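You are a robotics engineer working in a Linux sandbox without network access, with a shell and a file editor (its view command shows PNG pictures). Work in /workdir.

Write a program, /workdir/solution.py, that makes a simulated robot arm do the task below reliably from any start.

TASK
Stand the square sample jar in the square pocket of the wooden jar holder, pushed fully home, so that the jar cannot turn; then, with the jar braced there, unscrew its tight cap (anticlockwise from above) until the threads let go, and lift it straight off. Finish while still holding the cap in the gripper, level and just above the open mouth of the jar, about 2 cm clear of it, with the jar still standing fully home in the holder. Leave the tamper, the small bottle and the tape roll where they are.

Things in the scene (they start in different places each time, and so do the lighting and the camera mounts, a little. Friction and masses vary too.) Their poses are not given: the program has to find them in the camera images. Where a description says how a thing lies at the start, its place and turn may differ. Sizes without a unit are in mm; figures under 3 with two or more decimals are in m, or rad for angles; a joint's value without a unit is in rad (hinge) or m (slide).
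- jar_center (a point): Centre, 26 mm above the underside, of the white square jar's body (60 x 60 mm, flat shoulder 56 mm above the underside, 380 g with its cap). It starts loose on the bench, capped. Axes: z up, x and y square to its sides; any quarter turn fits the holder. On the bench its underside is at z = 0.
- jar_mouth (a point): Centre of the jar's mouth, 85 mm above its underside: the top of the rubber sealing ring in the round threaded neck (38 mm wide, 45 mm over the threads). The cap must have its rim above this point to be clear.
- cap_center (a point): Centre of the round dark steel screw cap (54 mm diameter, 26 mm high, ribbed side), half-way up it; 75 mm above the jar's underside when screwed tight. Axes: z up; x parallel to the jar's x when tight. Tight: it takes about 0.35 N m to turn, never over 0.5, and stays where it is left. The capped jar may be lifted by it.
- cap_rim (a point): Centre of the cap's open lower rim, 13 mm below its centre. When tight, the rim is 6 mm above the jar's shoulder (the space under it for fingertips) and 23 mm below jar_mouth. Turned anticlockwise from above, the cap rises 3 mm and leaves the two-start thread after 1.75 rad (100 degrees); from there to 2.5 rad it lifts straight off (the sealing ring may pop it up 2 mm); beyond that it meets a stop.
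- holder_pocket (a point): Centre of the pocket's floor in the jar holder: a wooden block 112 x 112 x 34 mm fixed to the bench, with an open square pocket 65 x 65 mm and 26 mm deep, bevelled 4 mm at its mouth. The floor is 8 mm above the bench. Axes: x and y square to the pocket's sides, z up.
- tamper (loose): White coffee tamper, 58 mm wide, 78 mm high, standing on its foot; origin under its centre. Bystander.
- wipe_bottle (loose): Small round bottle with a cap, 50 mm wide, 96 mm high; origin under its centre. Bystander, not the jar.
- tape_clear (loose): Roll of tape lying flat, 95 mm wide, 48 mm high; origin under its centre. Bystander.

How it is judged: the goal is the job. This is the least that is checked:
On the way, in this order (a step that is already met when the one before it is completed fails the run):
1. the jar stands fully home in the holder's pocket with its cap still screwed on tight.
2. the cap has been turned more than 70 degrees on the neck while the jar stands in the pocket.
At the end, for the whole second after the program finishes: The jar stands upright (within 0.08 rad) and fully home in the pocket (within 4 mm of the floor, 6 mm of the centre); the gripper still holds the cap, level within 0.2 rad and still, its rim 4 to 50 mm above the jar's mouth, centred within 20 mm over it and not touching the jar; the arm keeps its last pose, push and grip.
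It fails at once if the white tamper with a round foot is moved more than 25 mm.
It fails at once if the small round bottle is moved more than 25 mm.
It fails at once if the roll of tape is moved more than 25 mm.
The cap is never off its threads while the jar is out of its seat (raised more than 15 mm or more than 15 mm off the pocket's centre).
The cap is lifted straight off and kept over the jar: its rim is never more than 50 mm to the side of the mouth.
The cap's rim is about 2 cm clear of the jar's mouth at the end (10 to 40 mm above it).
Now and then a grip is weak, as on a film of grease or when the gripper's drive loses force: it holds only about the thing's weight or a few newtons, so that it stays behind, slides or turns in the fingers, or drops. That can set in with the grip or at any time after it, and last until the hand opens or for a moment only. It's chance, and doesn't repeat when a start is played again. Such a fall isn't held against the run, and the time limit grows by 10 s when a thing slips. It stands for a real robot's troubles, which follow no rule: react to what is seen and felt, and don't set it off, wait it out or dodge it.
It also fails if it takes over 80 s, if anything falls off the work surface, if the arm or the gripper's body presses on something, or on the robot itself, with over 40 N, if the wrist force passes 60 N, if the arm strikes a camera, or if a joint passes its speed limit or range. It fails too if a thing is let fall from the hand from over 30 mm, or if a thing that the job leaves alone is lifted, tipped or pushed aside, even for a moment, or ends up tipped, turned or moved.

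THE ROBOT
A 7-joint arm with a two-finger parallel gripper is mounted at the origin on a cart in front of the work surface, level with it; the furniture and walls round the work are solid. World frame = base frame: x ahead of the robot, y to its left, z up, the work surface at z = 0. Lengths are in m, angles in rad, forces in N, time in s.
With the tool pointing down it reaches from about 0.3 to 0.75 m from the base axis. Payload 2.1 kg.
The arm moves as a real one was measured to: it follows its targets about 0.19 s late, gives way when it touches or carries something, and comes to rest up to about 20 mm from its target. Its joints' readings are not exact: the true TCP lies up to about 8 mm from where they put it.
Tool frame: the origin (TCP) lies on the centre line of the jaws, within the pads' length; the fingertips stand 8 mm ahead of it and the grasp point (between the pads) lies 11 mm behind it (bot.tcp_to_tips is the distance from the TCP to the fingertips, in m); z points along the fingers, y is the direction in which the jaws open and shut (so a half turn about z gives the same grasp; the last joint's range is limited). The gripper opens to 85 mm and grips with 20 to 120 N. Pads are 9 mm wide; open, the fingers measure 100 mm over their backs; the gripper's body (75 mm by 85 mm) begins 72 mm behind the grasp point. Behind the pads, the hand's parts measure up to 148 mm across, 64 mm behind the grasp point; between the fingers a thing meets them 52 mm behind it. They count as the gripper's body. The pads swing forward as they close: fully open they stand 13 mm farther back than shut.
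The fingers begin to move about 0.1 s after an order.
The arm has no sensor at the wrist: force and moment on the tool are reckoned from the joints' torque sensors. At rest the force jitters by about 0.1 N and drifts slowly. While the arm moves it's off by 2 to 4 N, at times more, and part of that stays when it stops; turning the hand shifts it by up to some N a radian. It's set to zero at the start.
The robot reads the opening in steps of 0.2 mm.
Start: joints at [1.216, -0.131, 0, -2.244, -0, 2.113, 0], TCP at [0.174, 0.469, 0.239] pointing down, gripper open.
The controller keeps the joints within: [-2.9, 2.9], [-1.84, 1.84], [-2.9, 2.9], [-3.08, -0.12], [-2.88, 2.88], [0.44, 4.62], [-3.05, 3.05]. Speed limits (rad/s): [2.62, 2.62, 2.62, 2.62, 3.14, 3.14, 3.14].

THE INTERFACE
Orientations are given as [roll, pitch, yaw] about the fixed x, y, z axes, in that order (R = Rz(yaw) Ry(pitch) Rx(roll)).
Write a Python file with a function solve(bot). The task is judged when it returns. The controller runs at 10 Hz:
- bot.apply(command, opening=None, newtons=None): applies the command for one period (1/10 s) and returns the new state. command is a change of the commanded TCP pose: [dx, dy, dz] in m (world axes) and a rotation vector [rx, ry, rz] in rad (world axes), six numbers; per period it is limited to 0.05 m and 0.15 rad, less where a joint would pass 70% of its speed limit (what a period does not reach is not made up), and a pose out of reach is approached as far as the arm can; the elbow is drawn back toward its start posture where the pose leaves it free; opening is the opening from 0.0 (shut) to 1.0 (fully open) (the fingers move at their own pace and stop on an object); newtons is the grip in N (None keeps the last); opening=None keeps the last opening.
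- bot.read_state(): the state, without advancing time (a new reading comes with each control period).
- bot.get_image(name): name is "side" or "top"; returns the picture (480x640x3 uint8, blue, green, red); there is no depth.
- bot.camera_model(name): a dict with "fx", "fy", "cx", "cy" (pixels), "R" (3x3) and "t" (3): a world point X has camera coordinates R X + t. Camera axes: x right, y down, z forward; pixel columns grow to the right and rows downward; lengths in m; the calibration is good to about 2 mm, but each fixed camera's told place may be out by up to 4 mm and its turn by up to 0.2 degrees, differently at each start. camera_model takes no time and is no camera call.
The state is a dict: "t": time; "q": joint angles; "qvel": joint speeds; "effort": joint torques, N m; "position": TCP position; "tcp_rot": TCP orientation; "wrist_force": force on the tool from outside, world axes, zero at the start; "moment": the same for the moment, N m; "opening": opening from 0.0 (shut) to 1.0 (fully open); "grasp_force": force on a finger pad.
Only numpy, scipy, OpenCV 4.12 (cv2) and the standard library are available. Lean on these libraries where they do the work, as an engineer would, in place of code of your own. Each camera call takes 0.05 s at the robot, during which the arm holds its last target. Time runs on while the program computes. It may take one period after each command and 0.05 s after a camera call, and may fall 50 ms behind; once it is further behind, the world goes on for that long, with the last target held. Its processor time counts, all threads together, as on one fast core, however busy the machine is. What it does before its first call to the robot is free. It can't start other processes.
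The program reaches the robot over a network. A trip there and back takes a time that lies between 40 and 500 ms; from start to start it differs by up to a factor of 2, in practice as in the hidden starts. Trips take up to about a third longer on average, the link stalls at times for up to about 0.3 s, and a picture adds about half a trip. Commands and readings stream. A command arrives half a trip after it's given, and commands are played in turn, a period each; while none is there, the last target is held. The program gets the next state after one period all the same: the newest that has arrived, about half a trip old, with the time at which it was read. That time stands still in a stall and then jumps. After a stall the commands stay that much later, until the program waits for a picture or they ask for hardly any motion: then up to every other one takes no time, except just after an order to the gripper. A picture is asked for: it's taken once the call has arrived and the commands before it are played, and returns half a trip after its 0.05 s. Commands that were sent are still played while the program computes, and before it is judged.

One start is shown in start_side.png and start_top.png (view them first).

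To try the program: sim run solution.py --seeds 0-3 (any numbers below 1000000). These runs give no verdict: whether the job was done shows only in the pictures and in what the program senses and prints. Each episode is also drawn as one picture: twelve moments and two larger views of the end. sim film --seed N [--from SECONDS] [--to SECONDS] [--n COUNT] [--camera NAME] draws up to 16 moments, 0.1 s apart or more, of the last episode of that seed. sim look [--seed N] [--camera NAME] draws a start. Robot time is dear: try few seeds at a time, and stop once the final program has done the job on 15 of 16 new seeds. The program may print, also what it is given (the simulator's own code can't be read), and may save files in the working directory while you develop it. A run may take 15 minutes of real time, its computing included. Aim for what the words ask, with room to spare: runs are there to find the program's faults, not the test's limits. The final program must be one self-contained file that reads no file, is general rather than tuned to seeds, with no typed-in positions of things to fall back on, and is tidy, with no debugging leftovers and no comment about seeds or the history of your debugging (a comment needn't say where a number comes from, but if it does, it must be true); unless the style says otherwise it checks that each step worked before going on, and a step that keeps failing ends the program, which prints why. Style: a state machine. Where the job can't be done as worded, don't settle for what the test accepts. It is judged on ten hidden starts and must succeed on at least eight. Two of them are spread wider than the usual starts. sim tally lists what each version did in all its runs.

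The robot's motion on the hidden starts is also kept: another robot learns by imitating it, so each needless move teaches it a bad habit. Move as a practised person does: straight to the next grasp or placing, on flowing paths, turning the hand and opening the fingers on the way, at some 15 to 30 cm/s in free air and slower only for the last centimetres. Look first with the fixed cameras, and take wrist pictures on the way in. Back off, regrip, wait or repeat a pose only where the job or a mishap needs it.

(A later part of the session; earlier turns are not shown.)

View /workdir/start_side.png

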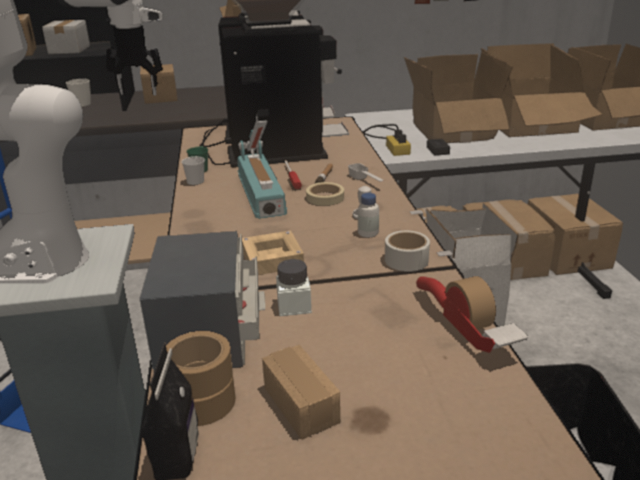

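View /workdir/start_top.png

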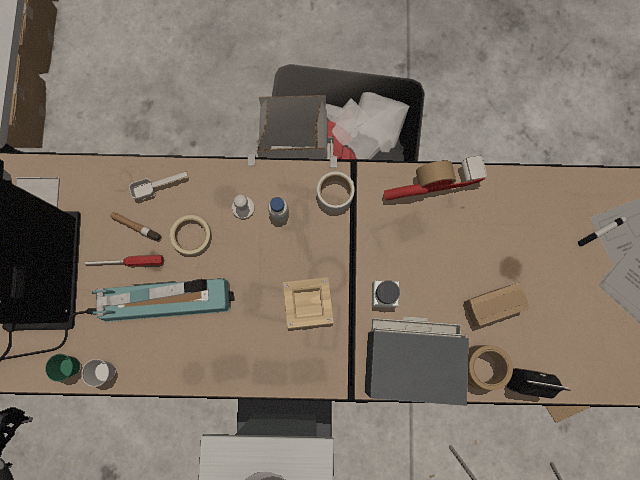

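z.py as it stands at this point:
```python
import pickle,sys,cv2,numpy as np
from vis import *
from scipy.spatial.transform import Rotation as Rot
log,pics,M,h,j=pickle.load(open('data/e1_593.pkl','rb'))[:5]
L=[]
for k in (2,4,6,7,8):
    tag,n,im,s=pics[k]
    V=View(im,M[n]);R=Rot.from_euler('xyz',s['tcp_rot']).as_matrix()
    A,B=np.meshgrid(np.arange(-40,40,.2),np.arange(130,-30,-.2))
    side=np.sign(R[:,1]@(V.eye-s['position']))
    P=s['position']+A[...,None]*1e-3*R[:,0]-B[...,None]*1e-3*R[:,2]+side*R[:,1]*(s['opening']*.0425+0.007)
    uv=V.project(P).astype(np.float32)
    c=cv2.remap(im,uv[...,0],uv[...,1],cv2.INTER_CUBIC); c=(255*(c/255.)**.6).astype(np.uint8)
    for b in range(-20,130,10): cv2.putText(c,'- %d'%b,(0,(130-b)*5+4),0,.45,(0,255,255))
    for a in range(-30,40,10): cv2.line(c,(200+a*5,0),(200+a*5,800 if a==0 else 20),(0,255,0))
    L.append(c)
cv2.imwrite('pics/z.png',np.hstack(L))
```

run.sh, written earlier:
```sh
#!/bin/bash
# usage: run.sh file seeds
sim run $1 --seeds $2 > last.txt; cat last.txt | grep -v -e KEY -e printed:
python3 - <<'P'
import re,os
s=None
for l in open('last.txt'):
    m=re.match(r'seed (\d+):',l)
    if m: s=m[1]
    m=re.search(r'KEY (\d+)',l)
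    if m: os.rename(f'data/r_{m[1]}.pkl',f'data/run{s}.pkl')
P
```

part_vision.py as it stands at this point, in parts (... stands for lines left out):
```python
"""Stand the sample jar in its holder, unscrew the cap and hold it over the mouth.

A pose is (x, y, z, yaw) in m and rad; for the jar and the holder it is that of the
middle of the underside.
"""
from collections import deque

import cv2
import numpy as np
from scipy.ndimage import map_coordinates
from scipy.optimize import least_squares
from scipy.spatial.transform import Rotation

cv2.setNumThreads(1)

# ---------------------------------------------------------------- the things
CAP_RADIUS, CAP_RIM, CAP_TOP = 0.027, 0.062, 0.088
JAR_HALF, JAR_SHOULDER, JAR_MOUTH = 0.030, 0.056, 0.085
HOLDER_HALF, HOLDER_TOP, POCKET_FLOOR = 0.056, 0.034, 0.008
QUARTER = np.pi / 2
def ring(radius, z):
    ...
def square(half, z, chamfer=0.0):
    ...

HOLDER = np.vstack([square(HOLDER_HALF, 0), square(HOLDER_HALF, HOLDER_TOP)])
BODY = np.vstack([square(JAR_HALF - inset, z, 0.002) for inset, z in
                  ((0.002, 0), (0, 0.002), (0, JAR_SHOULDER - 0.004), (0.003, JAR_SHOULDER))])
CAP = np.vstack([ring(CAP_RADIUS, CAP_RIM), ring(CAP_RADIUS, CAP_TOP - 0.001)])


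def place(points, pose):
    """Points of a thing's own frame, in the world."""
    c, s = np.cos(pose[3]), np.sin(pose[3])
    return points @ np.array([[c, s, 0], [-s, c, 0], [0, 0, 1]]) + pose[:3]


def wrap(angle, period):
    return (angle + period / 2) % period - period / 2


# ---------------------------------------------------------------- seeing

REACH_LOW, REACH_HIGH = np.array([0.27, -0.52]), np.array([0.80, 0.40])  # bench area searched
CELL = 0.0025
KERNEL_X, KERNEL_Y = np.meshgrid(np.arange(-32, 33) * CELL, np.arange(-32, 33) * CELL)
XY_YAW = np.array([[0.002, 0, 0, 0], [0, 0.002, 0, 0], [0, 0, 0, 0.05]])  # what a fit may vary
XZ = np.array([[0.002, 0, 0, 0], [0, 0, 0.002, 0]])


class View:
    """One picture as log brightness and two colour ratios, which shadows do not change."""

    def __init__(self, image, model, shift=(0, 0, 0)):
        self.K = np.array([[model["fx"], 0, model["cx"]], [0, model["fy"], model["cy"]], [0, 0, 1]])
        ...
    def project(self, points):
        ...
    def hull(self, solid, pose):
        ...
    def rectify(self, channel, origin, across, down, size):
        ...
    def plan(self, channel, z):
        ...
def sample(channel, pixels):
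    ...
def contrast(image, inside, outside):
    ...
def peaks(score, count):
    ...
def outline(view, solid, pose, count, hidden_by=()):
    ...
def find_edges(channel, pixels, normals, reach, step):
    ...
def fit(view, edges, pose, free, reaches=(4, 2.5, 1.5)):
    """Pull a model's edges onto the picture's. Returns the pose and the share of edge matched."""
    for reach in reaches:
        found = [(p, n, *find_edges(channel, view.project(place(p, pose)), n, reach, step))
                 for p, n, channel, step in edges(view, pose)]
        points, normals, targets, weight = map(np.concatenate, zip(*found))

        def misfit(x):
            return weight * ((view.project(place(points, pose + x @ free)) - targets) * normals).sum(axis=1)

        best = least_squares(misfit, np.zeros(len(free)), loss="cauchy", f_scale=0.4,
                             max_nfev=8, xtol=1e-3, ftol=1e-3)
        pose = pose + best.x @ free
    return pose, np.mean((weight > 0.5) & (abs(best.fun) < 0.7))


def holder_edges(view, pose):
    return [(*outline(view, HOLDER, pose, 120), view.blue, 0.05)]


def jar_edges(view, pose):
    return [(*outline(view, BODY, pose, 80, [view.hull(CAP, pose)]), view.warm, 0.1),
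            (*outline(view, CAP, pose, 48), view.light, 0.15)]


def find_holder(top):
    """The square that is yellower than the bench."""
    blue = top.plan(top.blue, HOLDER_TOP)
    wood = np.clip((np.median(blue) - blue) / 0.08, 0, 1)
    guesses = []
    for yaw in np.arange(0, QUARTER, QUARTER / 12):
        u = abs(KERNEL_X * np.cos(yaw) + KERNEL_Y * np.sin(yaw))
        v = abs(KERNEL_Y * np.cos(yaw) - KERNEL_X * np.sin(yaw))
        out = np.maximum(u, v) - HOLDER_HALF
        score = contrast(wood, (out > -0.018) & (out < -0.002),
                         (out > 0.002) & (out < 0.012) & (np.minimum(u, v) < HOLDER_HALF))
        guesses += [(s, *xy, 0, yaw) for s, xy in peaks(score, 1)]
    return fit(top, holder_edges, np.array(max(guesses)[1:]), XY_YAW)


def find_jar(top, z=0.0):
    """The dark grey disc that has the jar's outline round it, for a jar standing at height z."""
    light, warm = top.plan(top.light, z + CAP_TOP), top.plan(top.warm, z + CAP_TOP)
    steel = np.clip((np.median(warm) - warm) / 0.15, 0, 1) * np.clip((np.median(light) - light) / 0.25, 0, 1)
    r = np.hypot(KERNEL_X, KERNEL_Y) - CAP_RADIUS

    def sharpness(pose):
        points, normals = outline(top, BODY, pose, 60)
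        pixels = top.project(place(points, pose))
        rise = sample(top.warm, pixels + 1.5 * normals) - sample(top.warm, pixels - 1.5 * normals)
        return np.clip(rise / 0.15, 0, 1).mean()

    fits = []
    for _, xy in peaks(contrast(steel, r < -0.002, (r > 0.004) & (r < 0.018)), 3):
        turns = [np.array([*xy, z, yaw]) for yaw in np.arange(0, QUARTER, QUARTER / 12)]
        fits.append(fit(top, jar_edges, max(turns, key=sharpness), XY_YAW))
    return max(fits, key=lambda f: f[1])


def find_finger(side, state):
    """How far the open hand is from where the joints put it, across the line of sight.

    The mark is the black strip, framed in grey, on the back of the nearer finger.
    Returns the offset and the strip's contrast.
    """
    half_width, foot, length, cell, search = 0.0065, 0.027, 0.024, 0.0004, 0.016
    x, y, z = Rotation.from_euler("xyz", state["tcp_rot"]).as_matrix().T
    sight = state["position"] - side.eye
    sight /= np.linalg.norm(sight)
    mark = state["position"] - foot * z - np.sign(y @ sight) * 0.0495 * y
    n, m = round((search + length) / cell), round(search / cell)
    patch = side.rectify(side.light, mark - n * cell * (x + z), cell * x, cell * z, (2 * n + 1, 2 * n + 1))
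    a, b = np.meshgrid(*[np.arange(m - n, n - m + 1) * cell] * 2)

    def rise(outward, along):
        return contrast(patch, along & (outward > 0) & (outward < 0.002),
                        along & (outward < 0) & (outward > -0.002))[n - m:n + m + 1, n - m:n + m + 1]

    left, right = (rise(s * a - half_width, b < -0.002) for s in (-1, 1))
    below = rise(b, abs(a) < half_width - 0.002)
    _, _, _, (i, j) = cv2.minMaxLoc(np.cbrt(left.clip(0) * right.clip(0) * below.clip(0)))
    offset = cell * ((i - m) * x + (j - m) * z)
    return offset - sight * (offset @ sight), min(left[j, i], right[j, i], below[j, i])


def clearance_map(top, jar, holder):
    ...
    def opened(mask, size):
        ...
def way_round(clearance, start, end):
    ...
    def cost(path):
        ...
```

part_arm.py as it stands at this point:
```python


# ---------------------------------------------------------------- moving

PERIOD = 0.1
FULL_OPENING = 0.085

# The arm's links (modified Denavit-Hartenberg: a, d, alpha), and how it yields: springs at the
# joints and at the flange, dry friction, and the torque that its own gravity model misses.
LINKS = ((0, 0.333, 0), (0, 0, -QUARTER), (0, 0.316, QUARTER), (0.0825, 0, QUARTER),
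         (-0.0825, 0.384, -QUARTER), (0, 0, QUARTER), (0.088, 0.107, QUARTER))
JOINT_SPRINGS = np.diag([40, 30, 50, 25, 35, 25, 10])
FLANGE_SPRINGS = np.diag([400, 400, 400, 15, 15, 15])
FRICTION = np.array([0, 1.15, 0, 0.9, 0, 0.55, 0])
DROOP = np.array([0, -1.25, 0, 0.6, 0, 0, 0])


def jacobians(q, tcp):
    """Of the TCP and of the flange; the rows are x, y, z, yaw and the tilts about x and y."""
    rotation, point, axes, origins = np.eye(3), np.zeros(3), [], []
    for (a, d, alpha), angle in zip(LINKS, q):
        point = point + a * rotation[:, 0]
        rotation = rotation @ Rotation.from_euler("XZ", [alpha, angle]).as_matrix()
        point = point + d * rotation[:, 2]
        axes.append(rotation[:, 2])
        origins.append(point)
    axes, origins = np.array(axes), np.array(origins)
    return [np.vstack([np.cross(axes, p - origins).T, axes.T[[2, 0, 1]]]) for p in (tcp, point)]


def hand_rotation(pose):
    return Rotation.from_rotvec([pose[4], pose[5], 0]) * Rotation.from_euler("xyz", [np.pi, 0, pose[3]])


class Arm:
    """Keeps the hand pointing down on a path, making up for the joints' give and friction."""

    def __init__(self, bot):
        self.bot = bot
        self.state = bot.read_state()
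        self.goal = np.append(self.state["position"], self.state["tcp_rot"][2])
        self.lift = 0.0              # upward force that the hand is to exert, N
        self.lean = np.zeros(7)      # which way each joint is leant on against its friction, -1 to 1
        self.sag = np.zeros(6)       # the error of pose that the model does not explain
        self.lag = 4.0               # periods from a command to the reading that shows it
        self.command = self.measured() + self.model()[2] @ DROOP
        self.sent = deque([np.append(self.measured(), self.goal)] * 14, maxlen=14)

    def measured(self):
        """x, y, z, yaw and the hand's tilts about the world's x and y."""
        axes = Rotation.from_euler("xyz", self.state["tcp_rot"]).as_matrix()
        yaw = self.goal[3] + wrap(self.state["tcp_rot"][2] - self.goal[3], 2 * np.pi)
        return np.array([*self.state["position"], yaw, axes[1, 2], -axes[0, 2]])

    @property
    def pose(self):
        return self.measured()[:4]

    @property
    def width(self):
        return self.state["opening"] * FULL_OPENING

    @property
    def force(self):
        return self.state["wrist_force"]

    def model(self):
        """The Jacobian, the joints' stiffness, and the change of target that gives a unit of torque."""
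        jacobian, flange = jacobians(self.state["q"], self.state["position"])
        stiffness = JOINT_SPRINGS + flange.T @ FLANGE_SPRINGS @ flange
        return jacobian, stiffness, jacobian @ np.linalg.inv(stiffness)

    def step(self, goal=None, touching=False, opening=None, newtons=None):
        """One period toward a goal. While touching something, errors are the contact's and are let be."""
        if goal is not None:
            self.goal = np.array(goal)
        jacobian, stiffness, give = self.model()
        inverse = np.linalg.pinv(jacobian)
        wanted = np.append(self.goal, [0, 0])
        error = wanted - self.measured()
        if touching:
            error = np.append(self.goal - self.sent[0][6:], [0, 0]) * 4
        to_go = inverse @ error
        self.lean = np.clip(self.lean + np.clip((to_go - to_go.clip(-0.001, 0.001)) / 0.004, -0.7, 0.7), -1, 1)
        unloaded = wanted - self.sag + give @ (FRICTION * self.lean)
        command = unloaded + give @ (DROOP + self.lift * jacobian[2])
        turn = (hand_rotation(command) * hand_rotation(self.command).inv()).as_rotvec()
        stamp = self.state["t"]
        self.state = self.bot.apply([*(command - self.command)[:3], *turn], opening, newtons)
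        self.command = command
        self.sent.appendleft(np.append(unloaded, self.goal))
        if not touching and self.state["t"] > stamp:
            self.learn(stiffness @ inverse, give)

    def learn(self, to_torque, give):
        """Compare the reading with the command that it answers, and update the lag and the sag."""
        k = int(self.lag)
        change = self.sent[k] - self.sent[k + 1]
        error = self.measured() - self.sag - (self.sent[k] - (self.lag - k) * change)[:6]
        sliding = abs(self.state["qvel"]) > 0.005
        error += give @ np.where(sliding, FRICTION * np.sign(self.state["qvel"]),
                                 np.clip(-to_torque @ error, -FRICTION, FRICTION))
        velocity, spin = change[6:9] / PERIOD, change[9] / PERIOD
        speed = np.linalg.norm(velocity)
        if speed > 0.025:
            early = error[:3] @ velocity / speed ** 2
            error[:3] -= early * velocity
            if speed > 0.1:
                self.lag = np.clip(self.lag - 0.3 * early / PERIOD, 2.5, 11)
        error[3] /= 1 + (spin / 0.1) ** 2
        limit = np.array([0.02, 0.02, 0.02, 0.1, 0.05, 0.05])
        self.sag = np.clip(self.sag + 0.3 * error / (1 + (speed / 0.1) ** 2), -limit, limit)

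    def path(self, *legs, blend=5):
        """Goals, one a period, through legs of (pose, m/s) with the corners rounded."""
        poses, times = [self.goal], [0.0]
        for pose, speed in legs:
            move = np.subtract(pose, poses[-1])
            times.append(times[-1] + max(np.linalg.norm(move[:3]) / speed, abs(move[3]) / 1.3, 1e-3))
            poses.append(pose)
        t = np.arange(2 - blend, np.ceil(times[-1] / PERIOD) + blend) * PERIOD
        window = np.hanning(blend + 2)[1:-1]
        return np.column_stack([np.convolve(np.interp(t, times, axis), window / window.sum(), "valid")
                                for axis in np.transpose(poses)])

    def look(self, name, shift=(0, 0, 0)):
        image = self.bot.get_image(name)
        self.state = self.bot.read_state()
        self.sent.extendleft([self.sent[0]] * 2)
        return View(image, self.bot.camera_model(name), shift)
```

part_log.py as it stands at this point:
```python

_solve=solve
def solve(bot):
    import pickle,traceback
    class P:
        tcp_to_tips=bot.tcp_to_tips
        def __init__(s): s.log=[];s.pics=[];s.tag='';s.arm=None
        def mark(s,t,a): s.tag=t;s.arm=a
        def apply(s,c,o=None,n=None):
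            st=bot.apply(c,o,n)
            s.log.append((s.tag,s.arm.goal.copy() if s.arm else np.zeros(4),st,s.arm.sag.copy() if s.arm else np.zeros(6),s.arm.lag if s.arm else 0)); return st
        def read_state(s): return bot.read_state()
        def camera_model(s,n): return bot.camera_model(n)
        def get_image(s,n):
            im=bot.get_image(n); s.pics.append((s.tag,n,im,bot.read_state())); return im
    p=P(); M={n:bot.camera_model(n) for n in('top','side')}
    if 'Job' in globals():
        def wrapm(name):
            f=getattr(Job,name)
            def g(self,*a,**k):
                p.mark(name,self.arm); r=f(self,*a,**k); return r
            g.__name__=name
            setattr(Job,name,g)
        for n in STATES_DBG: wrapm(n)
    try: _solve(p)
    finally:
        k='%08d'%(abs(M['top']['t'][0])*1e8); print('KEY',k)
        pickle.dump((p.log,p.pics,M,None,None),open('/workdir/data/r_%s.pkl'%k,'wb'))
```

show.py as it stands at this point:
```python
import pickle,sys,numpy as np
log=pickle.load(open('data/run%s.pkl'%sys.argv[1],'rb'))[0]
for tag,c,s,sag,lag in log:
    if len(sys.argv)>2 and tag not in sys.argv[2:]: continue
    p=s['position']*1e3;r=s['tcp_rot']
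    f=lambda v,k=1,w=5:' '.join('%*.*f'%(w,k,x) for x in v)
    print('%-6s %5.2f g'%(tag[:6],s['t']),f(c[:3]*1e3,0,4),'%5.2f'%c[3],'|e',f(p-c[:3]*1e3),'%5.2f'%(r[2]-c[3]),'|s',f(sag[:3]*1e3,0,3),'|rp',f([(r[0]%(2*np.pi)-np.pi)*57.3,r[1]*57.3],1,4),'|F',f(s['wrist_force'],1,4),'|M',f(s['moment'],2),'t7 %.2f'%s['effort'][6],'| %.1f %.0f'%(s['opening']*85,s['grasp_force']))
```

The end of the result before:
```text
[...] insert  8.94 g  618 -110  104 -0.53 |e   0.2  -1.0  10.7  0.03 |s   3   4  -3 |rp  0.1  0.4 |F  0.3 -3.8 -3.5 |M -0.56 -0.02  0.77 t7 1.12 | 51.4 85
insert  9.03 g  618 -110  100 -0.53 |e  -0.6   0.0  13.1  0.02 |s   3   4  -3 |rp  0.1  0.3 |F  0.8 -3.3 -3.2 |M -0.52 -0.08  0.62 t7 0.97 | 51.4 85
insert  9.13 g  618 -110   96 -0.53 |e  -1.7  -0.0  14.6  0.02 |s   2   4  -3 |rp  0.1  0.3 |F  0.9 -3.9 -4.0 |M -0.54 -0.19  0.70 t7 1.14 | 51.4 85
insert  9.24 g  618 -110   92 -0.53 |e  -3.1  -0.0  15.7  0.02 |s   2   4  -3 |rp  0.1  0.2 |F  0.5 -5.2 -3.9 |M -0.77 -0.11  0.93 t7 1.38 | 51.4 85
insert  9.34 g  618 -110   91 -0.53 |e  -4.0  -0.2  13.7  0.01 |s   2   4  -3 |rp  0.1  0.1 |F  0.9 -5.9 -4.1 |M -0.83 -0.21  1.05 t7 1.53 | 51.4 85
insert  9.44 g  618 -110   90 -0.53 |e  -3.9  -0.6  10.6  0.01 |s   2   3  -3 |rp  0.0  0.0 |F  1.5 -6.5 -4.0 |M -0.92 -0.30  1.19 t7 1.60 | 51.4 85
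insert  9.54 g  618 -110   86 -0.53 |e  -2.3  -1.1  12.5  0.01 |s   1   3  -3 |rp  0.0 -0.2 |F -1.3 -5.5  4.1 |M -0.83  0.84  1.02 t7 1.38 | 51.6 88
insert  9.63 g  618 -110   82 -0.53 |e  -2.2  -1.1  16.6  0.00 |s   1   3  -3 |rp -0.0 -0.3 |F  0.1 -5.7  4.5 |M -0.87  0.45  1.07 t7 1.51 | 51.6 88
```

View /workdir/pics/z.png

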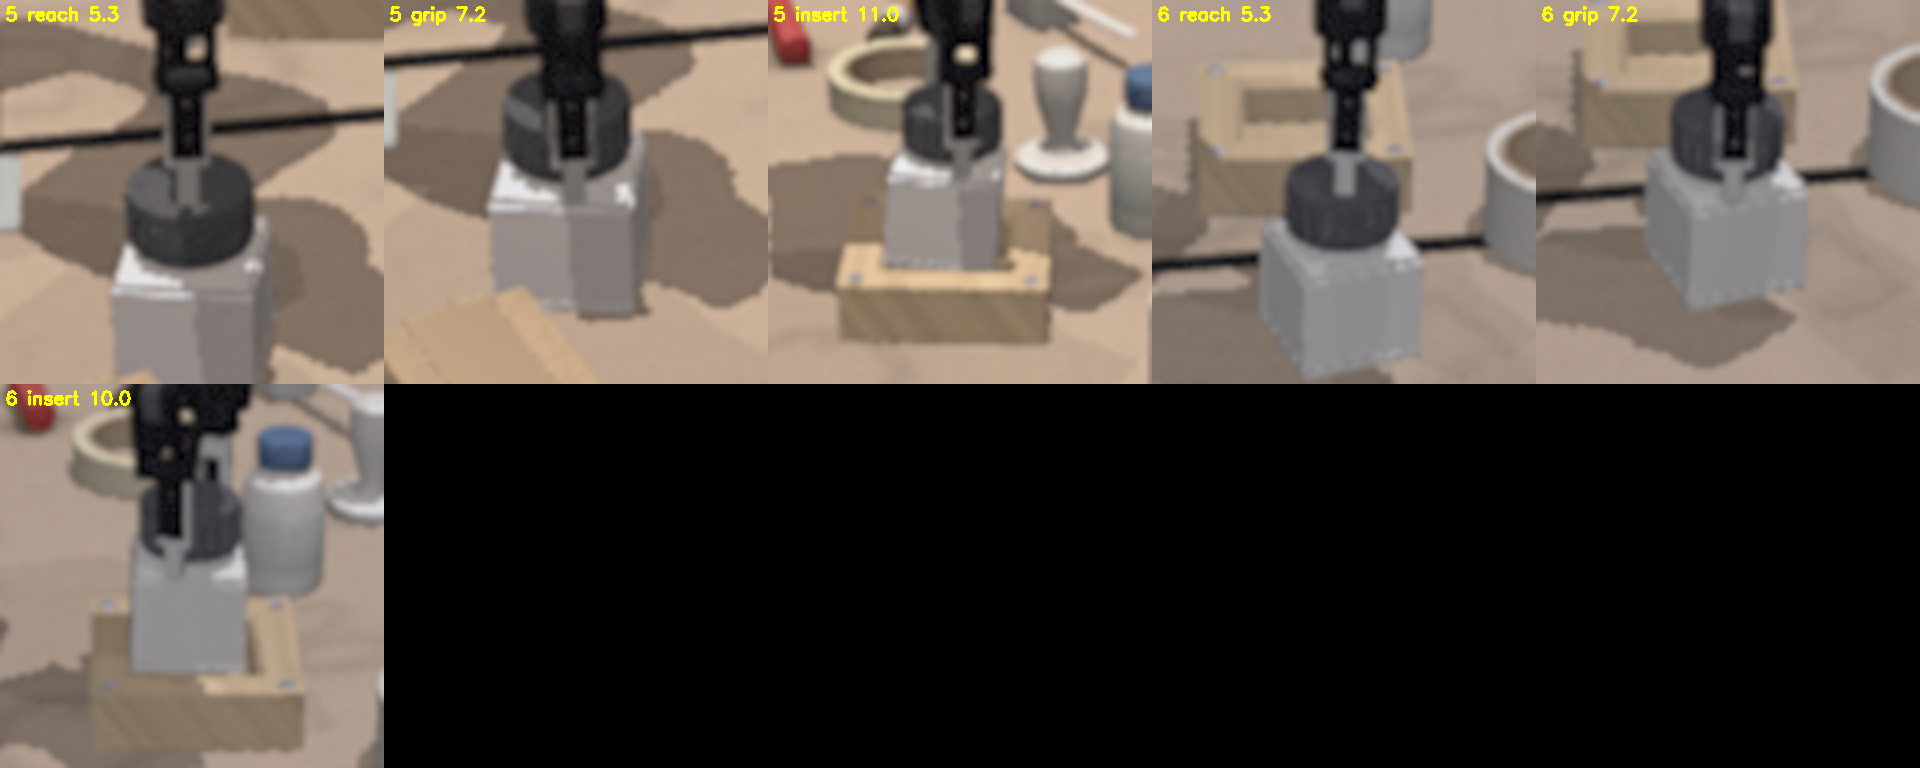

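```bash
cd /workdir; cat > z.py <<'E'
import pickle,sys,cv2,numpy as np
from part_vision import *
np.set_printoptions(suppress=True,precision=1,linewidth=200)
U=np.array([1e3,1e3,1e3,57.3])
def draw(img, view, items, c, h=40, S=10):
    u, v = np.round(view.project(c)).astype(int)
    im = cv2.resize(img[v-h:v+h, u-h:u+h], None, fx=S, fy=S, interpolation=cv2.INTER_CUBIC); im=(255*(im/255.)**.7).astype(np.uint8)
    for s,pose in items:
        p = (view.hull(s, pose) - [u-h, v-h] + 0.5) * S - 0.5
        cv2.polylines(im, [np.round(p*16).astype(np.int32)], True, (0, 255, 0), 1, cv2.LINE_AA, 4)
    return im
L=[]
for seed in (5,6):
    log,pics,M=pickle.load(open('data/run%s.pkl'%seed,'rb'))[:3]
    top=View(pics[0][2],M['top']);side=View(pics[1][2],M['side'])
    h,_=find_holder(top);j,_=find_jar(top)
    js,_=fit(side,jar_edges,j,XZ,(6,4,2.5,1.5));sh=(js-j)[:3]
    side=View(pics[1][2],M['side'],sh)
    hs,q=fit(side,holder_edges,h,XZ,(6,4,2.5,1.5));print('holder side-top',(hs-h)*U,q)
    V=View(pics[4][2],M['side'],sh)
    j0=h+[0,0,0.032,0]
    jb,q=fit(V,lambda v,p:jar_edges(v,p)[:1],j0,XZ);print('body',(jb-j0)*U,q)
    jc,q=fit(V,lambda v,p:jar_edges(v,p)[1:],j0,XZ);print('cap',(jc-j0)*U,q)
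    print('tcp-holder',(pics[4][3]['position']-h[:3])*1e3,'grip tcp-jar',(pics[3][3]['position']-j[:3])*1e3)
    L.append(np.hstack([draw(pics[3][2],V,[(BODY,j),(CAP,j)],j[:3]+[0,0,.05]),draw(pics[4][2],V,[(HOLDER,h),(BODY,j0),(CAP,j0),(square(0.0365,0.034),h)],h[:3]+[0,0,.06])]))
cv2.imwrite('pics/z.png',np.vstack(L))
E
python3 z.py
```

View /workdir/pics/z.png

```text
holder side-top [-1.9  0.   2.4  0. ] 0.9
body [-3.6  0.   0.6  0. ] 0.9322033898305084
cap [1.2 0.  0.3 0. ] 0.625
tcp-holder [ 3.9 -6.  87.8] grip tcp-jar [ 2.6 -5.2 65.8]
holder side-top [-0.   0.   1.1  0. ] 0.7833333333333333
body [-3.7  0.   0.1  0. ] 0.8813559322033898
cap [-2.2  0.   3.2  0. ] 0.6041666666666666
tcp-holder [ 0.6 -4.2 98.4] grip tcp-jar [ 2.4 -3.6 66. ]
```

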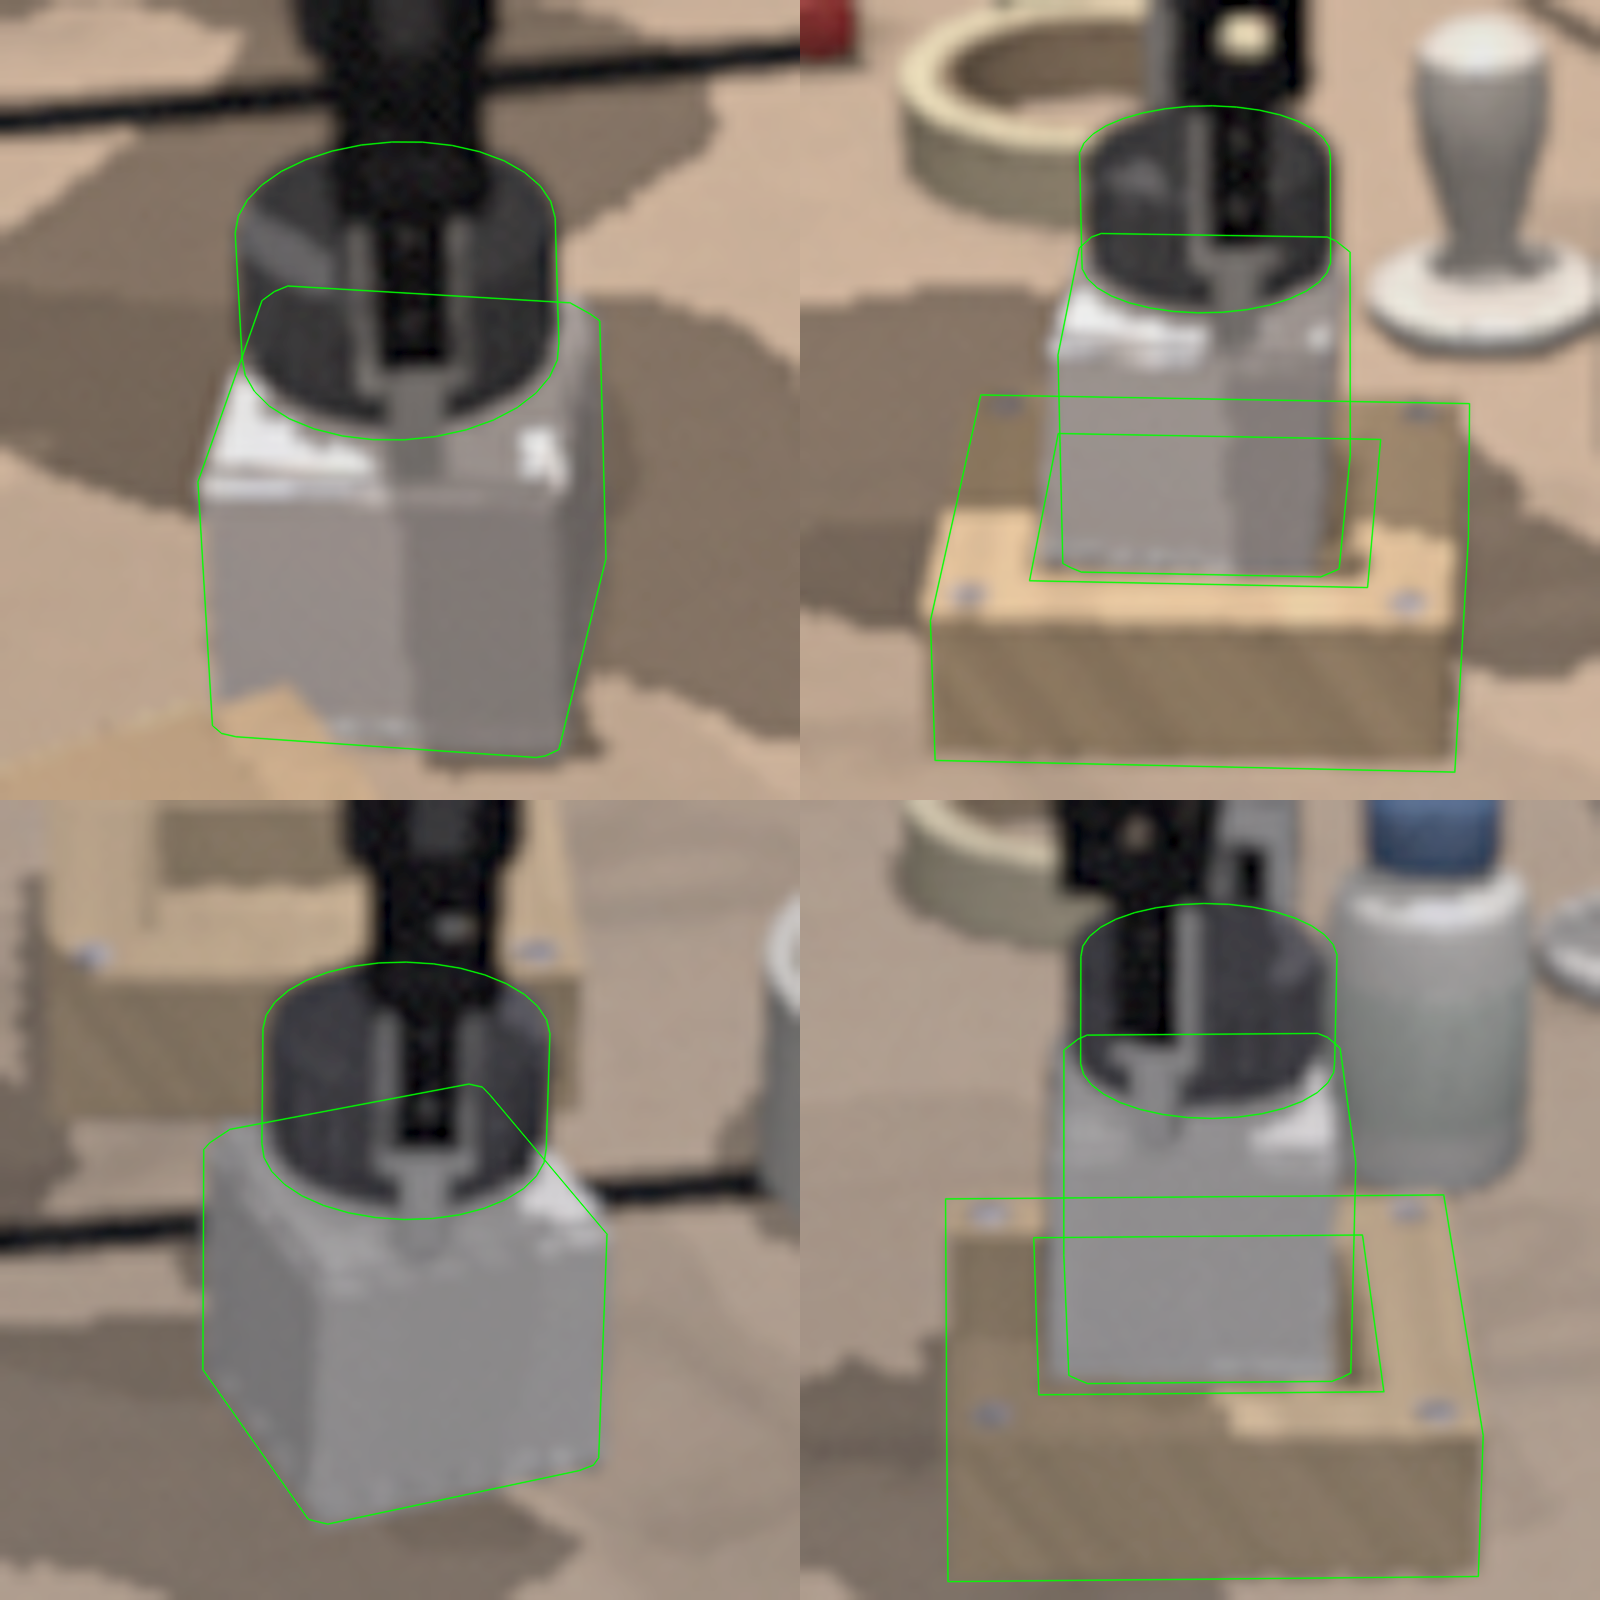

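```bash
cd /workdir; python3 - <<'E'
s=open('part_vision.py').read()
def rep(a,b,n=1):
    global s
    assert s.count(a)>=1,a
    s=s.replace(a,b)
rep('''A pose is (x, y, z, yaw) in m and rad; for the jar and the holder it is that of the
middle of the underside.''','''A pose is (x, y, z, yaw, tilt about x, tilt about y) in m and rad. The jar's and the
holder's are those of the middle of the underside; the hand points down at zero tilt.''')
rep('''def place(points, pose):
    """Points of a thing's own frame, in the world."""
    c, s = np.cos(pose[3]), np.sin(pose[3])
    return points @ np.array([[c, s, 0], [-s, c, 0], [0, 0, 1]]) + pose[:3]
''','''def pose_of(x=0.0, y=0.0, z=0.0, yaw=0.0, tilt_x=0.0, tilt_y=0.0):
    return np.array([x, y, z, yaw, tilt_x, tilt_y])


def axes_of(pose):
    return cv2.Rodrigues(np.array([pose[4], pose[5], 0.0]))[0] @ cv2.Rodrigues(np.array([0, 0, pose[3]]))[0]


def place(points, pose):
    """Points of a thing's own frame, in the world."""
    return points @ axes_of(pose).T + pose[:3]
''')
rep('''XY_YAW = np.array([[0.002, 0, 0, 0], [0, 0.002, 0, 0], [0, 0, 0, 0.05]])  # what a fit may vary
XZ = np.array([[0.002, 0, 0, 0], [0, 0, 0.002, 0]])
''','''X, Y, Z, YAW, TILT_X, TILT_Y = np.diag([0.002, 0.002, 0.002, 0.05, 0.05, 0.05])  # what a fit may vary
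''')
rep('''    for reach in reaches:
        found''','''    free = np.array(free)
    for reach in reaches:
        found''')
rep("guesses += [(s, *xy, 0, yaw) for","guesses += [(s, *xy, 0, yaw) for")
rep("np.array(max(guesses)[1:]), XY_YAW)","pose_of(*max(guesses)[1:]), (X, Y, YAW))")
rep("np.array([*xy, z, yaw])","pose_of(*xy, z, yaw)")
rep("key=sharpness), XY_YAW)","key=sharpness), (X, Y, YAW))")
rep('''def jar_edges(view, pose):
    return [(*outline(view, BODY, pose, 80, [view.hull(CAP, pose)]), view.warm, 0.1),
            (*outline(view, CAP, pose, 48), view.light, 0.15)]
''','''def body_edges(view, pose):
    return [(*outline(view, BODY, pose, 80, [view.hull(CAP, pose)]), view.warm, 0.1)]


def cap_edges(view, pose):
    return [(*outline(view, CAP, pose, 48), view.light, 0.15)]


def jar_edges(view, pose):
    return body_edges(view, pose) + cap_edges(view, pose)
''')
rep("def find_finger(side, state):","def find_finger(side, hand):")
rep('''    x, y, z = Rotation.from_euler("xyz", state["tcp_rot"]).as_matrix().T
    sight = state["position"] - side.eye''','''    x, y, z = (axes_of(hand) * [1, -1, -1]).T
    sight = hand[:3] - side.eye''')
rep('mark = state["position"] - foot','mark = hand[:3] - foot')
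rep("from scipy.ndimage","from scipy.interpolate import CubicHermiteSpline\nfrom scipy.ndimage")
open('part_vision.py','w').write(s)
E
cat > part_arm.py <<'E'


# ---------------------------------------------------------------- moving

PERIOD = 0.1
FULL_OPENING = 0.085
TURN_SPEED = 1.3

# The arm's links (modified Denavit-Hartenberg: a, d, alpha), and how it yields: springs at the
# joints and at the flange, dry friction, and the torque that its own gravity model misses.
LINKS = ((0, 0.333, 0), (0, 0, -QUARTER), (0, 0.316, QUARTER), (0.0825, 0, QUARTER),
         (-0.0825, 0.384, -QUARTER), (0, 0, QUARTER), (0.088, 0.107, QUARTER))
JOINT_SPRINGS = np.diag([40, 30, 50, 25, 35, 25, 10])
FLANGE_SPRINGS = np.diag([400, 400, 400, 15, 15, 15])
FRICTION = np.array([0, 1.0, 0, 0.9, 0, 0.55, 0])
DROOP = np.array([0, -1.35, 0, 0.6, 0, 0, 0])


def jacobians(state):
    """Of the TCP and of the flange, with rows in the order of a pose."""
    rotation, point, axes, origins = np.eye(3), np.zeros(3), [], []
    for (a, d, alpha), angle in zip(LINKS, state["q"]):
        point = point + a * rotation[:, 0]
        rotation = rotation @ Rotation.from_euler("XZ", [alpha, angle]).as_matrix()
        point = point + d * rotation[:, 2]
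        axes.append(rotation[:, 2])
        origins.append(point)
    axes, origins = np.array(axes), np.array(origins)
    return [np.vstack([np.cross(axes, p - origins).T, axes.T[[2, 0, 1]]]) for p in (state["position"], point)]


class Arm:
    """Keeps the hand on a path, making up for the joints' give and friction."""

    def __init__(self, bot):
        self.bot = bot
        self.state = bot.read_state()
        self.goal = pose_of(*self.state["position"], self.state["tcp_rot"][2])
        self.lift = 0.0              # upward force that the hand is to exert, N
        self.lean = np.zeros(7)      # which way each joint is leant on against its friction, -1 to 1
        self.sag = np.zeros(6)       # the error of pose that the model does not explain
        self.lag = 4.0               # periods from a command to the reading that shows it
        self.command = self.pose + self.model()[2] @ DROOP
        self.sent = deque([np.array([self.pose, self.goal])] * 14, maxlen=14)

    @property
    def pose(self):
        axes = Rotation.from_euler("xyz", self.state["tcp_rot"]).as_matrix() * [1, -1, -1]
        tilt = np.array([-axes[1, 2], axes[0, 2], 0]) / np.sinc(np.arccos(min(axes[2, 2], 1)) / np.pi)
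        level = cv2.Rodrigues(-tilt)[0] @ axes
        yaw = self.goal[3] + wrap(np.arctan2(level[1, 0], level[0, 0]) - self.goal[3], 2 * np.pi)
        return pose_of(*self.state["position"], yaw, *tilt[:2])

    @property
    def velocity(self):
        return jacobians(self.state)[0] @ self.state["qvel"]

    @property
    def width(self):
        return self.state["opening"] * FULL_OPENING

    @property
    def force(self):
        return self.state["wrist_force"]

    def model(self):
        """The Jacobian, the joints' stiffness, and the change of target that gives a unit of torque."""
        jacobian, flange = jacobians(self.state)
        stiffness = JOINT_SPRINGS + flange.T @ FLANGE_SPRINGS @ flange
        return jacobian, stiffness, jacobian @ np.linalg.inv(stiffness)

    def step(self, goal=None, touching=False, opening=None, newtons=None):
        """One period toward a goal. While touching something, errors are the contact's and are let be."""
        if goal is not None:
            self.goal = np.array(goal)
        jacobian, stiffness, give = self.model()
        inverse = np.linalg.pinv(jacobian)
        elbow_drift = self.state["qvel"] - inverse @ jacobian @ self.state["qvel"]
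        to_go = inverse @ (4 * (self.goal - self.sent[0][1]) if touching else self.goal - self.pose)
        to_go += 4 * PERIOD * elbow_drift
        self.lean = np.clip(self.lean + np.clip((to_go - to_go.clip(-0.001, 0.001)) / 0.004, -0.7, 0.7), -1, 1)
        unloaded = self.goal - self.sag + give @ (FRICTION * self.lean)
        command = unloaded + give @ (DROOP + self.lift * jacobian[2])
        turn = Rotation.from_matrix(axes_of(command) @ axes_of(self.command).T).as_rotvec()
        stamp = self.state["t"]
        self.state = self.bot.apply([*(command - self.command)[:3], *turn], opening, newtons)
        self.command = command
        self.sent.appendleft(np.array([unloaded, self.goal]))
        if not touching and self.state["t"] > stamp:
            self.learn(stiffness @ inverse, give)

    def learn(self, to_torque, give):
        """Compare the reading with the command that it answers, and update the lag and the sag."""
        k = int(self.lag)
        change = self.sent[k] - self.sent[k + 1]
        error = self.pose - self.sag - (self.sent[k] - (self.lag - k) * change)[0]
        sliding = abs(self.state["qvel"]) > 0.005
        error += give @ np.where(sliding, FRICTION * np.sign(self.state["qvel"]),
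                                 np.clip(-to_torque @ error, -FRICTION, FRICTION))
        velocity = change[1] / PERIOD
        speed = np.linalg.norm(velocity[:3])
        if speed > 0.025:
            early = error[:3] @ velocity[:3] / speed ** 2
            error[:3] -= early * velocity[:3]
            if speed > 0.1:
                self.lag = np.clip(self.lag - 0.3 * early / PERIOD, 2.5, 11)
        haste = np.linalg.norm(velocity / [0.04, 0.04, 0.1, 0.2, 0.1, 0.1])
        limit = pose_of(0.02, 0.02, 0.02, 0.1, 0.05, 0.05)
        self.sag = np.clip(self.sag + 0.3 * error / (1 + haste ** 4), -limit, limit)

    def path(self, *legs, blend=5, turn_speed=TURN_SPEED):
        """Goals, one a period, through legs of (pose, m/s) with the corners rounded."""
        poses, times = [self.goal], [0.0]
        for pose, speed in legs:
            move = pose - poses[-1]
            times.append(times[-1] + max(np.linalg.norm(move[:3]) / speed,
                                         np.linalg.norm(move[3:]) / turn_speed, 1e-3))
            poses.append(pose)
        t = np.arange(2 - blend, np.ceil(times[-1] / PERIOD) + blend) * PERIOD
        window = np.hanning(blend + 2)[1:-1]
        return np.column_stack([np.convolve(np.interp(t, times, axis), window / window.sum(), "valid")
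                                for axis in np.transpose(poses)])

    def look(self, name, shift=(0, 0, 0)):
        """A picture, and the hand's pose when it was taken: two thirds through the wait for it."""
        before = self.state["t"], self.pose, self.velocity
        image = self.bot.get_image(name)
        self.state = self.bot.read_state()
        self.sent.extendleft([self.sent[0]] * 2)
        times, poses, velocities = zip(before, (max(self.state["t"], before[0] + 0.01), self.pose, self.velocity))
        hand = CubicHermiteSpline(times, poses, velocities)(np.interp(2 / 3, (0, 1), times))
        return View(image, self.bot.camera_model(name), shift), hand
E
cat > part_job.py <<'E'


# ---------------------------------------------------------------- the job

GRIP_HEIGHT = 0.072      # of the TCP over the jar's underside: the pads then span the cap's side
HOVER = 0.035            # above that, where the fingers are lined up
GRIP_NEWTONS = 110
JAR_WEIGHT, CAP_WEIGHT = 3.7, 0.8
CARRY_HEIGHT = HOLDER_TOP + 0.020
AIM_HEIGHT = HOLDER_TOP + 0.010
UNSCREW = 2.25           # the middle of the cap's free range, plus the jar's play in the pocket
CAP_LIFT = JAR_MOUTH - CAP_RIM + 0.021


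class GiveUp(Exception):
    pass


def above(pose, height):
    return pose + pose_of(z=height)


class Job:
    def __init__(self, bot):
        self.arm = Arm(bot)
        self.offset = np.zeros(6)

    def say(self, *a):
        np.set_printoptions(suppress=True, precision=4, linewidth=200)
        print("%.1f" % self.arm.state["t"], *a)

    def look(self):
        arm = self.arm
        top, _ = arm.look("top")
        side, _ = arm.look("side")
        self.holder, q1 = find_holder(top)
        self.jar, q2 = find_jar(top)
        seen, q3 = fit(side, jar_edges, self.jar, (X, Z), (6, 4, 2.5, 1.5))
        self.bench_shift = (seen - self.jar)[:3]
        seen, q4 = fit(side, holder_edges, self.holder + pose_of(*self.bench_shift), (X, Z))
        self.holder_shift = (seen - self.holder)[:3]
        self.clearance = clearance_map(top, self.jar, self.holder)
        self.eye = side.eye
        self.say(self.holder[:4], self.jar[:4], self.bench_shift, self.holder_shift, np.array([q1, q2, q3, q4]))
        return self.reach

    def reach(self):
        arm = self.arm
        sight = self.jar[:2] - self.eye[:2]
        self.grasp = pose_of(*self.jar[:2], self.jar[2] + GRIP_HEIGHT, -np.arctan2(*sight))
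        target = self.grasp + self.offset
        back = pose_of(*(arm.goal - target)[:2])
        back *= 0.06 / np.linalg.norm(back)
        for goal in arm.path((above(target + back, 0.105), 0.28), (above(target, 0.07), 0.2),
                             (above(target, HOVER), 0.08), blend=6):
            arm.step(goal)
        offset, strength = find_finger(*arm.look("side", self.bench_shift))
        self.offset = pose_of(*-offset)
        self.say("finger", offset, strength, arm.lag)
        return self.grip

    def grip(self):
        arm = self.arm
        target = self.grasp + self.offset
        across = axes_of(target)[:, 0]
        for goal in arm.path((above(target, 0.024), 0.05), (target, 0.06), blend=3):
            arm.step(goal)
        for _ in range(15):
            miss = (arm.pose + 0.15 * arm.velocity - target)[:3]
            if abs(miss @ across) < 0.0015 and abs(miss[2]) < 0.004:
                break
            arm.step()
        for _ in range(5):
            arm.step(touching=True, opening=0.0, newtons=GRIP_NEWTONS)
        side, hand = arm.look("side", self.bench_shift)
        jar, q = fit(side, body_edges, self.jar, (X, Y, YAW))
        gap = (hand - jar - self.offset)[:3]
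        self.say("moved", (jar - self.jar)[:4], q, "gap", gap @ axes_of(hand), "width", arm.width, arm.state["grasp_force"])
        self.jar = jar
        self.off_centre = gap @ across
        self.held = hand - jar
        return self.carry

    def carry(self):
        arm = self.arm
        start = arm.pose
        most = min(QUARTER / 2, np.arctan2(self.holder[1], self.holder[0]) + 0.5 - start[3])
        turn = most - (most - self.holder[3] + self.jar[3]) % QUARTER
        self.seat = pose_of(*(self.holder + self.held)[:2], self.held[2] + POCKET_FLOOR, start[3] + turn)
        self.seat[:3] += self.off_centre * (axes_of(self.seat) - axes_of(start))[:, 0]
        way = way_round(self.clearance, start[:2], self.seat[:2])
        legs = [(pose_of(*start[:2], self.held[2] + 0.04, start[3]), 0.15)]
        for share, xy in zip(np.linspace(0, 1, len(way))[1:], way[1:]):
            left = np.linalg.norm(xy - way[-1])
            legs.append((pose_of(*xy, self.held[2] + CARRY_HEIGHT, start[3] + turn * share), min(0.25, 0.1 + 3 * left)))
        legs.append((above(self.seat, AIM_HEIGHT - POCKET_FLOOR), 0.05))
        for k, goal in enumerate(arm.path(*legs)):
            arm.lift = min(JAR_WEIGHT, arm.lift + 1.5)
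            arm.step(goal, k < 6)
        return self.aim

    def aim(self):
        arm = self.arm
        side, hand = arm.look("side", self.holder_shift)
        expected = above(self.holder, POCKET_FLOOR) + pose_of(*(hand - self.seat)[:4])
        sight = (self.holder - pose_of(*self.eye))[:2]
        sight /= np.linalg.norm(sight)
        right, roll = pose_of(sight[1], -sight[0]), pose_of(0, 0, 0, 0, *sight)
        jar, q = fit(side, body_edges, expected, (0.002 * right, Z))
        jar2, q2 = fit(side, jar_edges, jar, (0.002 * right, Z, YAW, 0.05 * roll), (2.5, 1.5))
        self.say("aim", (jar - expected)[:3], q, jar2 - expected, q2, "hand", hand - self.seat)
        self.seat -= pose_of(*(jar - expected)[:2])
        return self.insert

    def insert(self):
        arm = self.arm
        stalled = 0
        for k in range(80):
            miss = arm.pose - self.seat
            height = miss[2] + POCKET_FLOOR
            lined_up = np.linalg.norm((miss + 0.2 * arm.velocity)[:2]) < 0.0016 or k > 12
            leash = 0.010 if height > HOLDER_TOP - 0.006 else 0.022
            z = max(arm.goal[2] - 0.005, arm.pose[2] - leash, self.seat[2] - 0.002)
            if height > HOLDER_TOP and not lined_up:
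                z = max(z, self.seat[2] + HOLDER_TOP + 0.003 - POCKET_FLOOR)
            z = min(z, arm.goal[2])
            if z < self.seat[2] + 0.002 and miss[2] < 0.016:
                arm.lift = max(-9, arm.lift - 3.5)
            arm.step(pose_of(*self.seat[:2], z, self.seat[3]), height < HOLDER_TOP + 0.001)
            pushing = arm.pose[2] - arm.goal[2] > 0.008 or arm.lift == -9
            stalled = stalled + 1 if pushing and abs(arm.velocity[2]) < 0.003 else 0
            if stalled >= (2 if miss[2] < 0.004 else 7):
                break
        self.say("seat", arm.pose - self.seat, arm.force)
        if arm.pose[2] - self.seat[2] > 0.005:
            arm.look("side")
            return None
        return self.unscrew

    def unscrew(self):
        arm = self.arm
        self.home = arm.pose
        for goal in arm.path((pose_of(*self.home[:3], self.home[3] + UNSCREW), 0.05)):
            arm.lift = min(-4, arm.lift + 1)
            arm.step(goal, True)
        return self.lift_off

    def lift_off(self):
        arm = self.arm
        for _ in range(2):
            arm.step(touching=True)
        end = pose_of(*arm.pose[:2], self.home[2] + CAP_LIFT, arm.goal[3])
        for goal in arm.path((end, 0.06)):
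            arm.lift = min(CAP_WEIGHT, arm.lift + 2)
            arm.step(goal, arm.pose[2] < self.home[2] + 0.025)
        for _ in range(4):
            arm.step()
        arm.look("side")
        self.say("end", arm.pose - end, arm.width)
        return None


def solve(bot):
    state = Job(bot).look
    while state:
        state = state()
E
python3 - <<'E'
s=open('part_log.py').read()
s=s.replace("s.arm.lag if s.arm else 0))","s.arm.lag if s.arm else 0,np.array(c),s.arm.lift if s.arm else 0))")
s=s.replace("for n in STATES_DBG: wrapm(n)","for n in ('look','reach','grip','carry','aim','insert','unscrew','lift_off','check','back_out','set_down','find_again','regrip','step_aside','put_back','stand_up','seek_stop'):\n            if hasattr(Job,n): wrapm(n)")
open('part_log.py','w').write(s)
s=open('show.py').read()
s=s.replace("for tag,c,s,sag,lag in log:","for tag,c,s,sag,lag,*_ in log:")
open('show.py','w').write(s)
E
cat > mk.sh <<'E'
cat part_vision.py part_arm.py part_job.py > solution.py; cat solution.py part_log.py > dbg.py
E
sh mk.sh; ./run.sh dbg.py 5-8
```

```text
seed 5: ran (17.37 s, 0.11 s of it while the program computed)
  peaks (forces smoothed over 0.04 s; joint_speed as a share of its limit): {'wrist_N': 12.89, 'joint_speed': 0.4}
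    0.5 [ 0.6215 -0.0652  0.      1.3552] [ 0.5085 -0.3896  0.      1.2985] [-0.0003  0.      0.0013] [-0.0022  0.      0.0038] [0.975  1.     0.7407 0.9   ]
    5.3 finger [-0.0008  0.0002  0.0003] 0.6063165 3.7806631888032403
    7.0 moved [0.0005 0.0028 0.     0.0172] 0.7833333333333333 gap [ 0.0009 -0.0051  0.071 ] width 0.05025351288056207 115.15607648193964
    9.8 aim [-0.0021  0.0003 -0.0019] 1.0 [-0.0023  0.0003 -0.0015  0.0126  0.0007  0.0048] 0.7476635514018691 hand [-0.0012 -0.0009  0.0334  0.0243  0.011   0.0038]
    11.6 seat [-0.0023  0.     -0.0025  0.0018  0.0009  0.0091] [ 0.8695 -0.1478 10.8041]
    16.0 end [-0.0001 -0.0011 -0.0023 -0.0068 -0.0077  0.0043] 0.05025351288056207
seed 6: ran (18.01 s, 0.11 s of it while the program computed)
  peaks (forces smoothed over 0.04 s; joint_speed as a share of its limit): {'wrist_N': 13.05, 'joint_speed': 0.4}
    0.6 [ 0.6157 -0.1068  0.      1.4463] [ 0.6059 -0.2801  0.      0.2145] [0.0009 0.     0.0025] [0.0009 0.     0.0037] [0.9583 1.     0.785  0.7833]
    5.4 finger [ 0.0006 -0.0008 -0.0012] 0.56496894 5.991086741738965
    8.0 moved [0.0008 0.0025 0.     0.0337] 0.8833333333333333 gap [ 0.0007 -0.0046  0.0728] width 0.049760831381733026 115.43181351385329
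    10.1 aim [-0.0005  0.0001 -0.0026] 0.7966101694915254 [-0.0007  0.0001 -0.002  -0.0363  0.0005  0.0029] 0.6981132075471698 hand [-0.0005 -0.0009  0.0356  0.0083  0.0016  0.0003]
    12.2 seat [-0.0011 -0.0005 -0.0016 -0.0002 -0.0031  0.0001] [-2.7992 -3.6917 11.5631]
    16.6 end [ 0.0008 -0.0013 -0.0011 -0.0076 -0.0063  0.    ] 0.049760831381733026
seed 7: ran (17.36 s, 0.12 s of it while the program computed)
  peaks (forces smoothed over 0.04 s; joint_speed as a share of its limit): {'wrist_N': 10.09, 'joint_speed': 0.43}
    0.6 [ 0.47   -0.1279  0.      1.2943] [ 0.583  -0.2757  0.      0.4589] [-0.0047  0.     -0.0009] [-0.0056  0.      0.0007] [0.9667 1.     0.8056 0.6083]
    5.2 finger [ 0.0012 -0.0002 -0.    ] 0.42969957 4.015272356492546
    7.0 moved [0.0008 0.0033 0.     0.0444] 0.8333333333333334 gap [ 0.0005 -0.0052  0.07  ] width 0.05025351288056207 115.20304704906266
    9.1 aim [-0.0008  0.     -0.0026] 0.9 [-0.0007  0.     -0.002  -0.0135 -0.0002 -0.0049] 0.7314814814814815 hand [-0.0025 -0.0006  0.0393  0.0249  0.0054 -0.0001]
    11.4 seat [-0.0006  0.0005 -0.0017  0.0012 -0.001  -0.0015] [-1.5769 -1.4515  9.8987]
    16.0 end [ 0.0002 -0.0024  0.0006 -0.0094 -0.0124  0.0011] 0.05025351288056207
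seed 8: ran (19.69 s, 0.11 s of it while the program computed)
  peaks (forces smoothed over 0.04 s; joint_speed as a share of its limit): {'wrist_N': 9.56, 'joint_speed': 0.42}
    0.8 [ 0.4286 -0.0902  0.      0.2886] [ 0.6339 -0.3307  0.      0.5181] [ 0.0033  0.     -0.0038] [ 0.0029  0.     -0.0027] [1.     0.9903 0.713  0.5083]
    6.0 finger [-0.0025 -0.0003 -0.0015] 0.4007492 6.554348570570527
    7.9 moved [-0.0009  0.0025  0.     -0.0099] 0.7666666666666667 gap [ 0.001  -0.002   0.0682] width 0.05025351288056207 116.92492988669073
    10.7 aim [-0.0008 -0.     -0.0008] 0.7166666666666667 [-0.0008 -0.     -0.0001 -0.0103 -0.      0.0002] 0.6111111111111112 hand [-0.0039 -0.0008  0.04    0.0018  0.0031 -0.0011]
    13.7 seat [-0.0019  0.0002 -0.0023 -0.0001 -0.0007  0.0042] [0.0778 4.8381 7.9928]
    18.3 end [ 0.0011  0.0011  0.0007 -0.0092 -0.0082  0.0007] 0.05025351288056207
seed 5 drawn, picture: /workdir/pics/film_29_5.png
seed 6 drawn, picture: /workdir/pics/film_29_6.png
seed 7 drawn, picture: /workdir/pics/film_29_7.png
seed 8 drawn, picture: /workdir/pics/film_29_8.png
4 run
```

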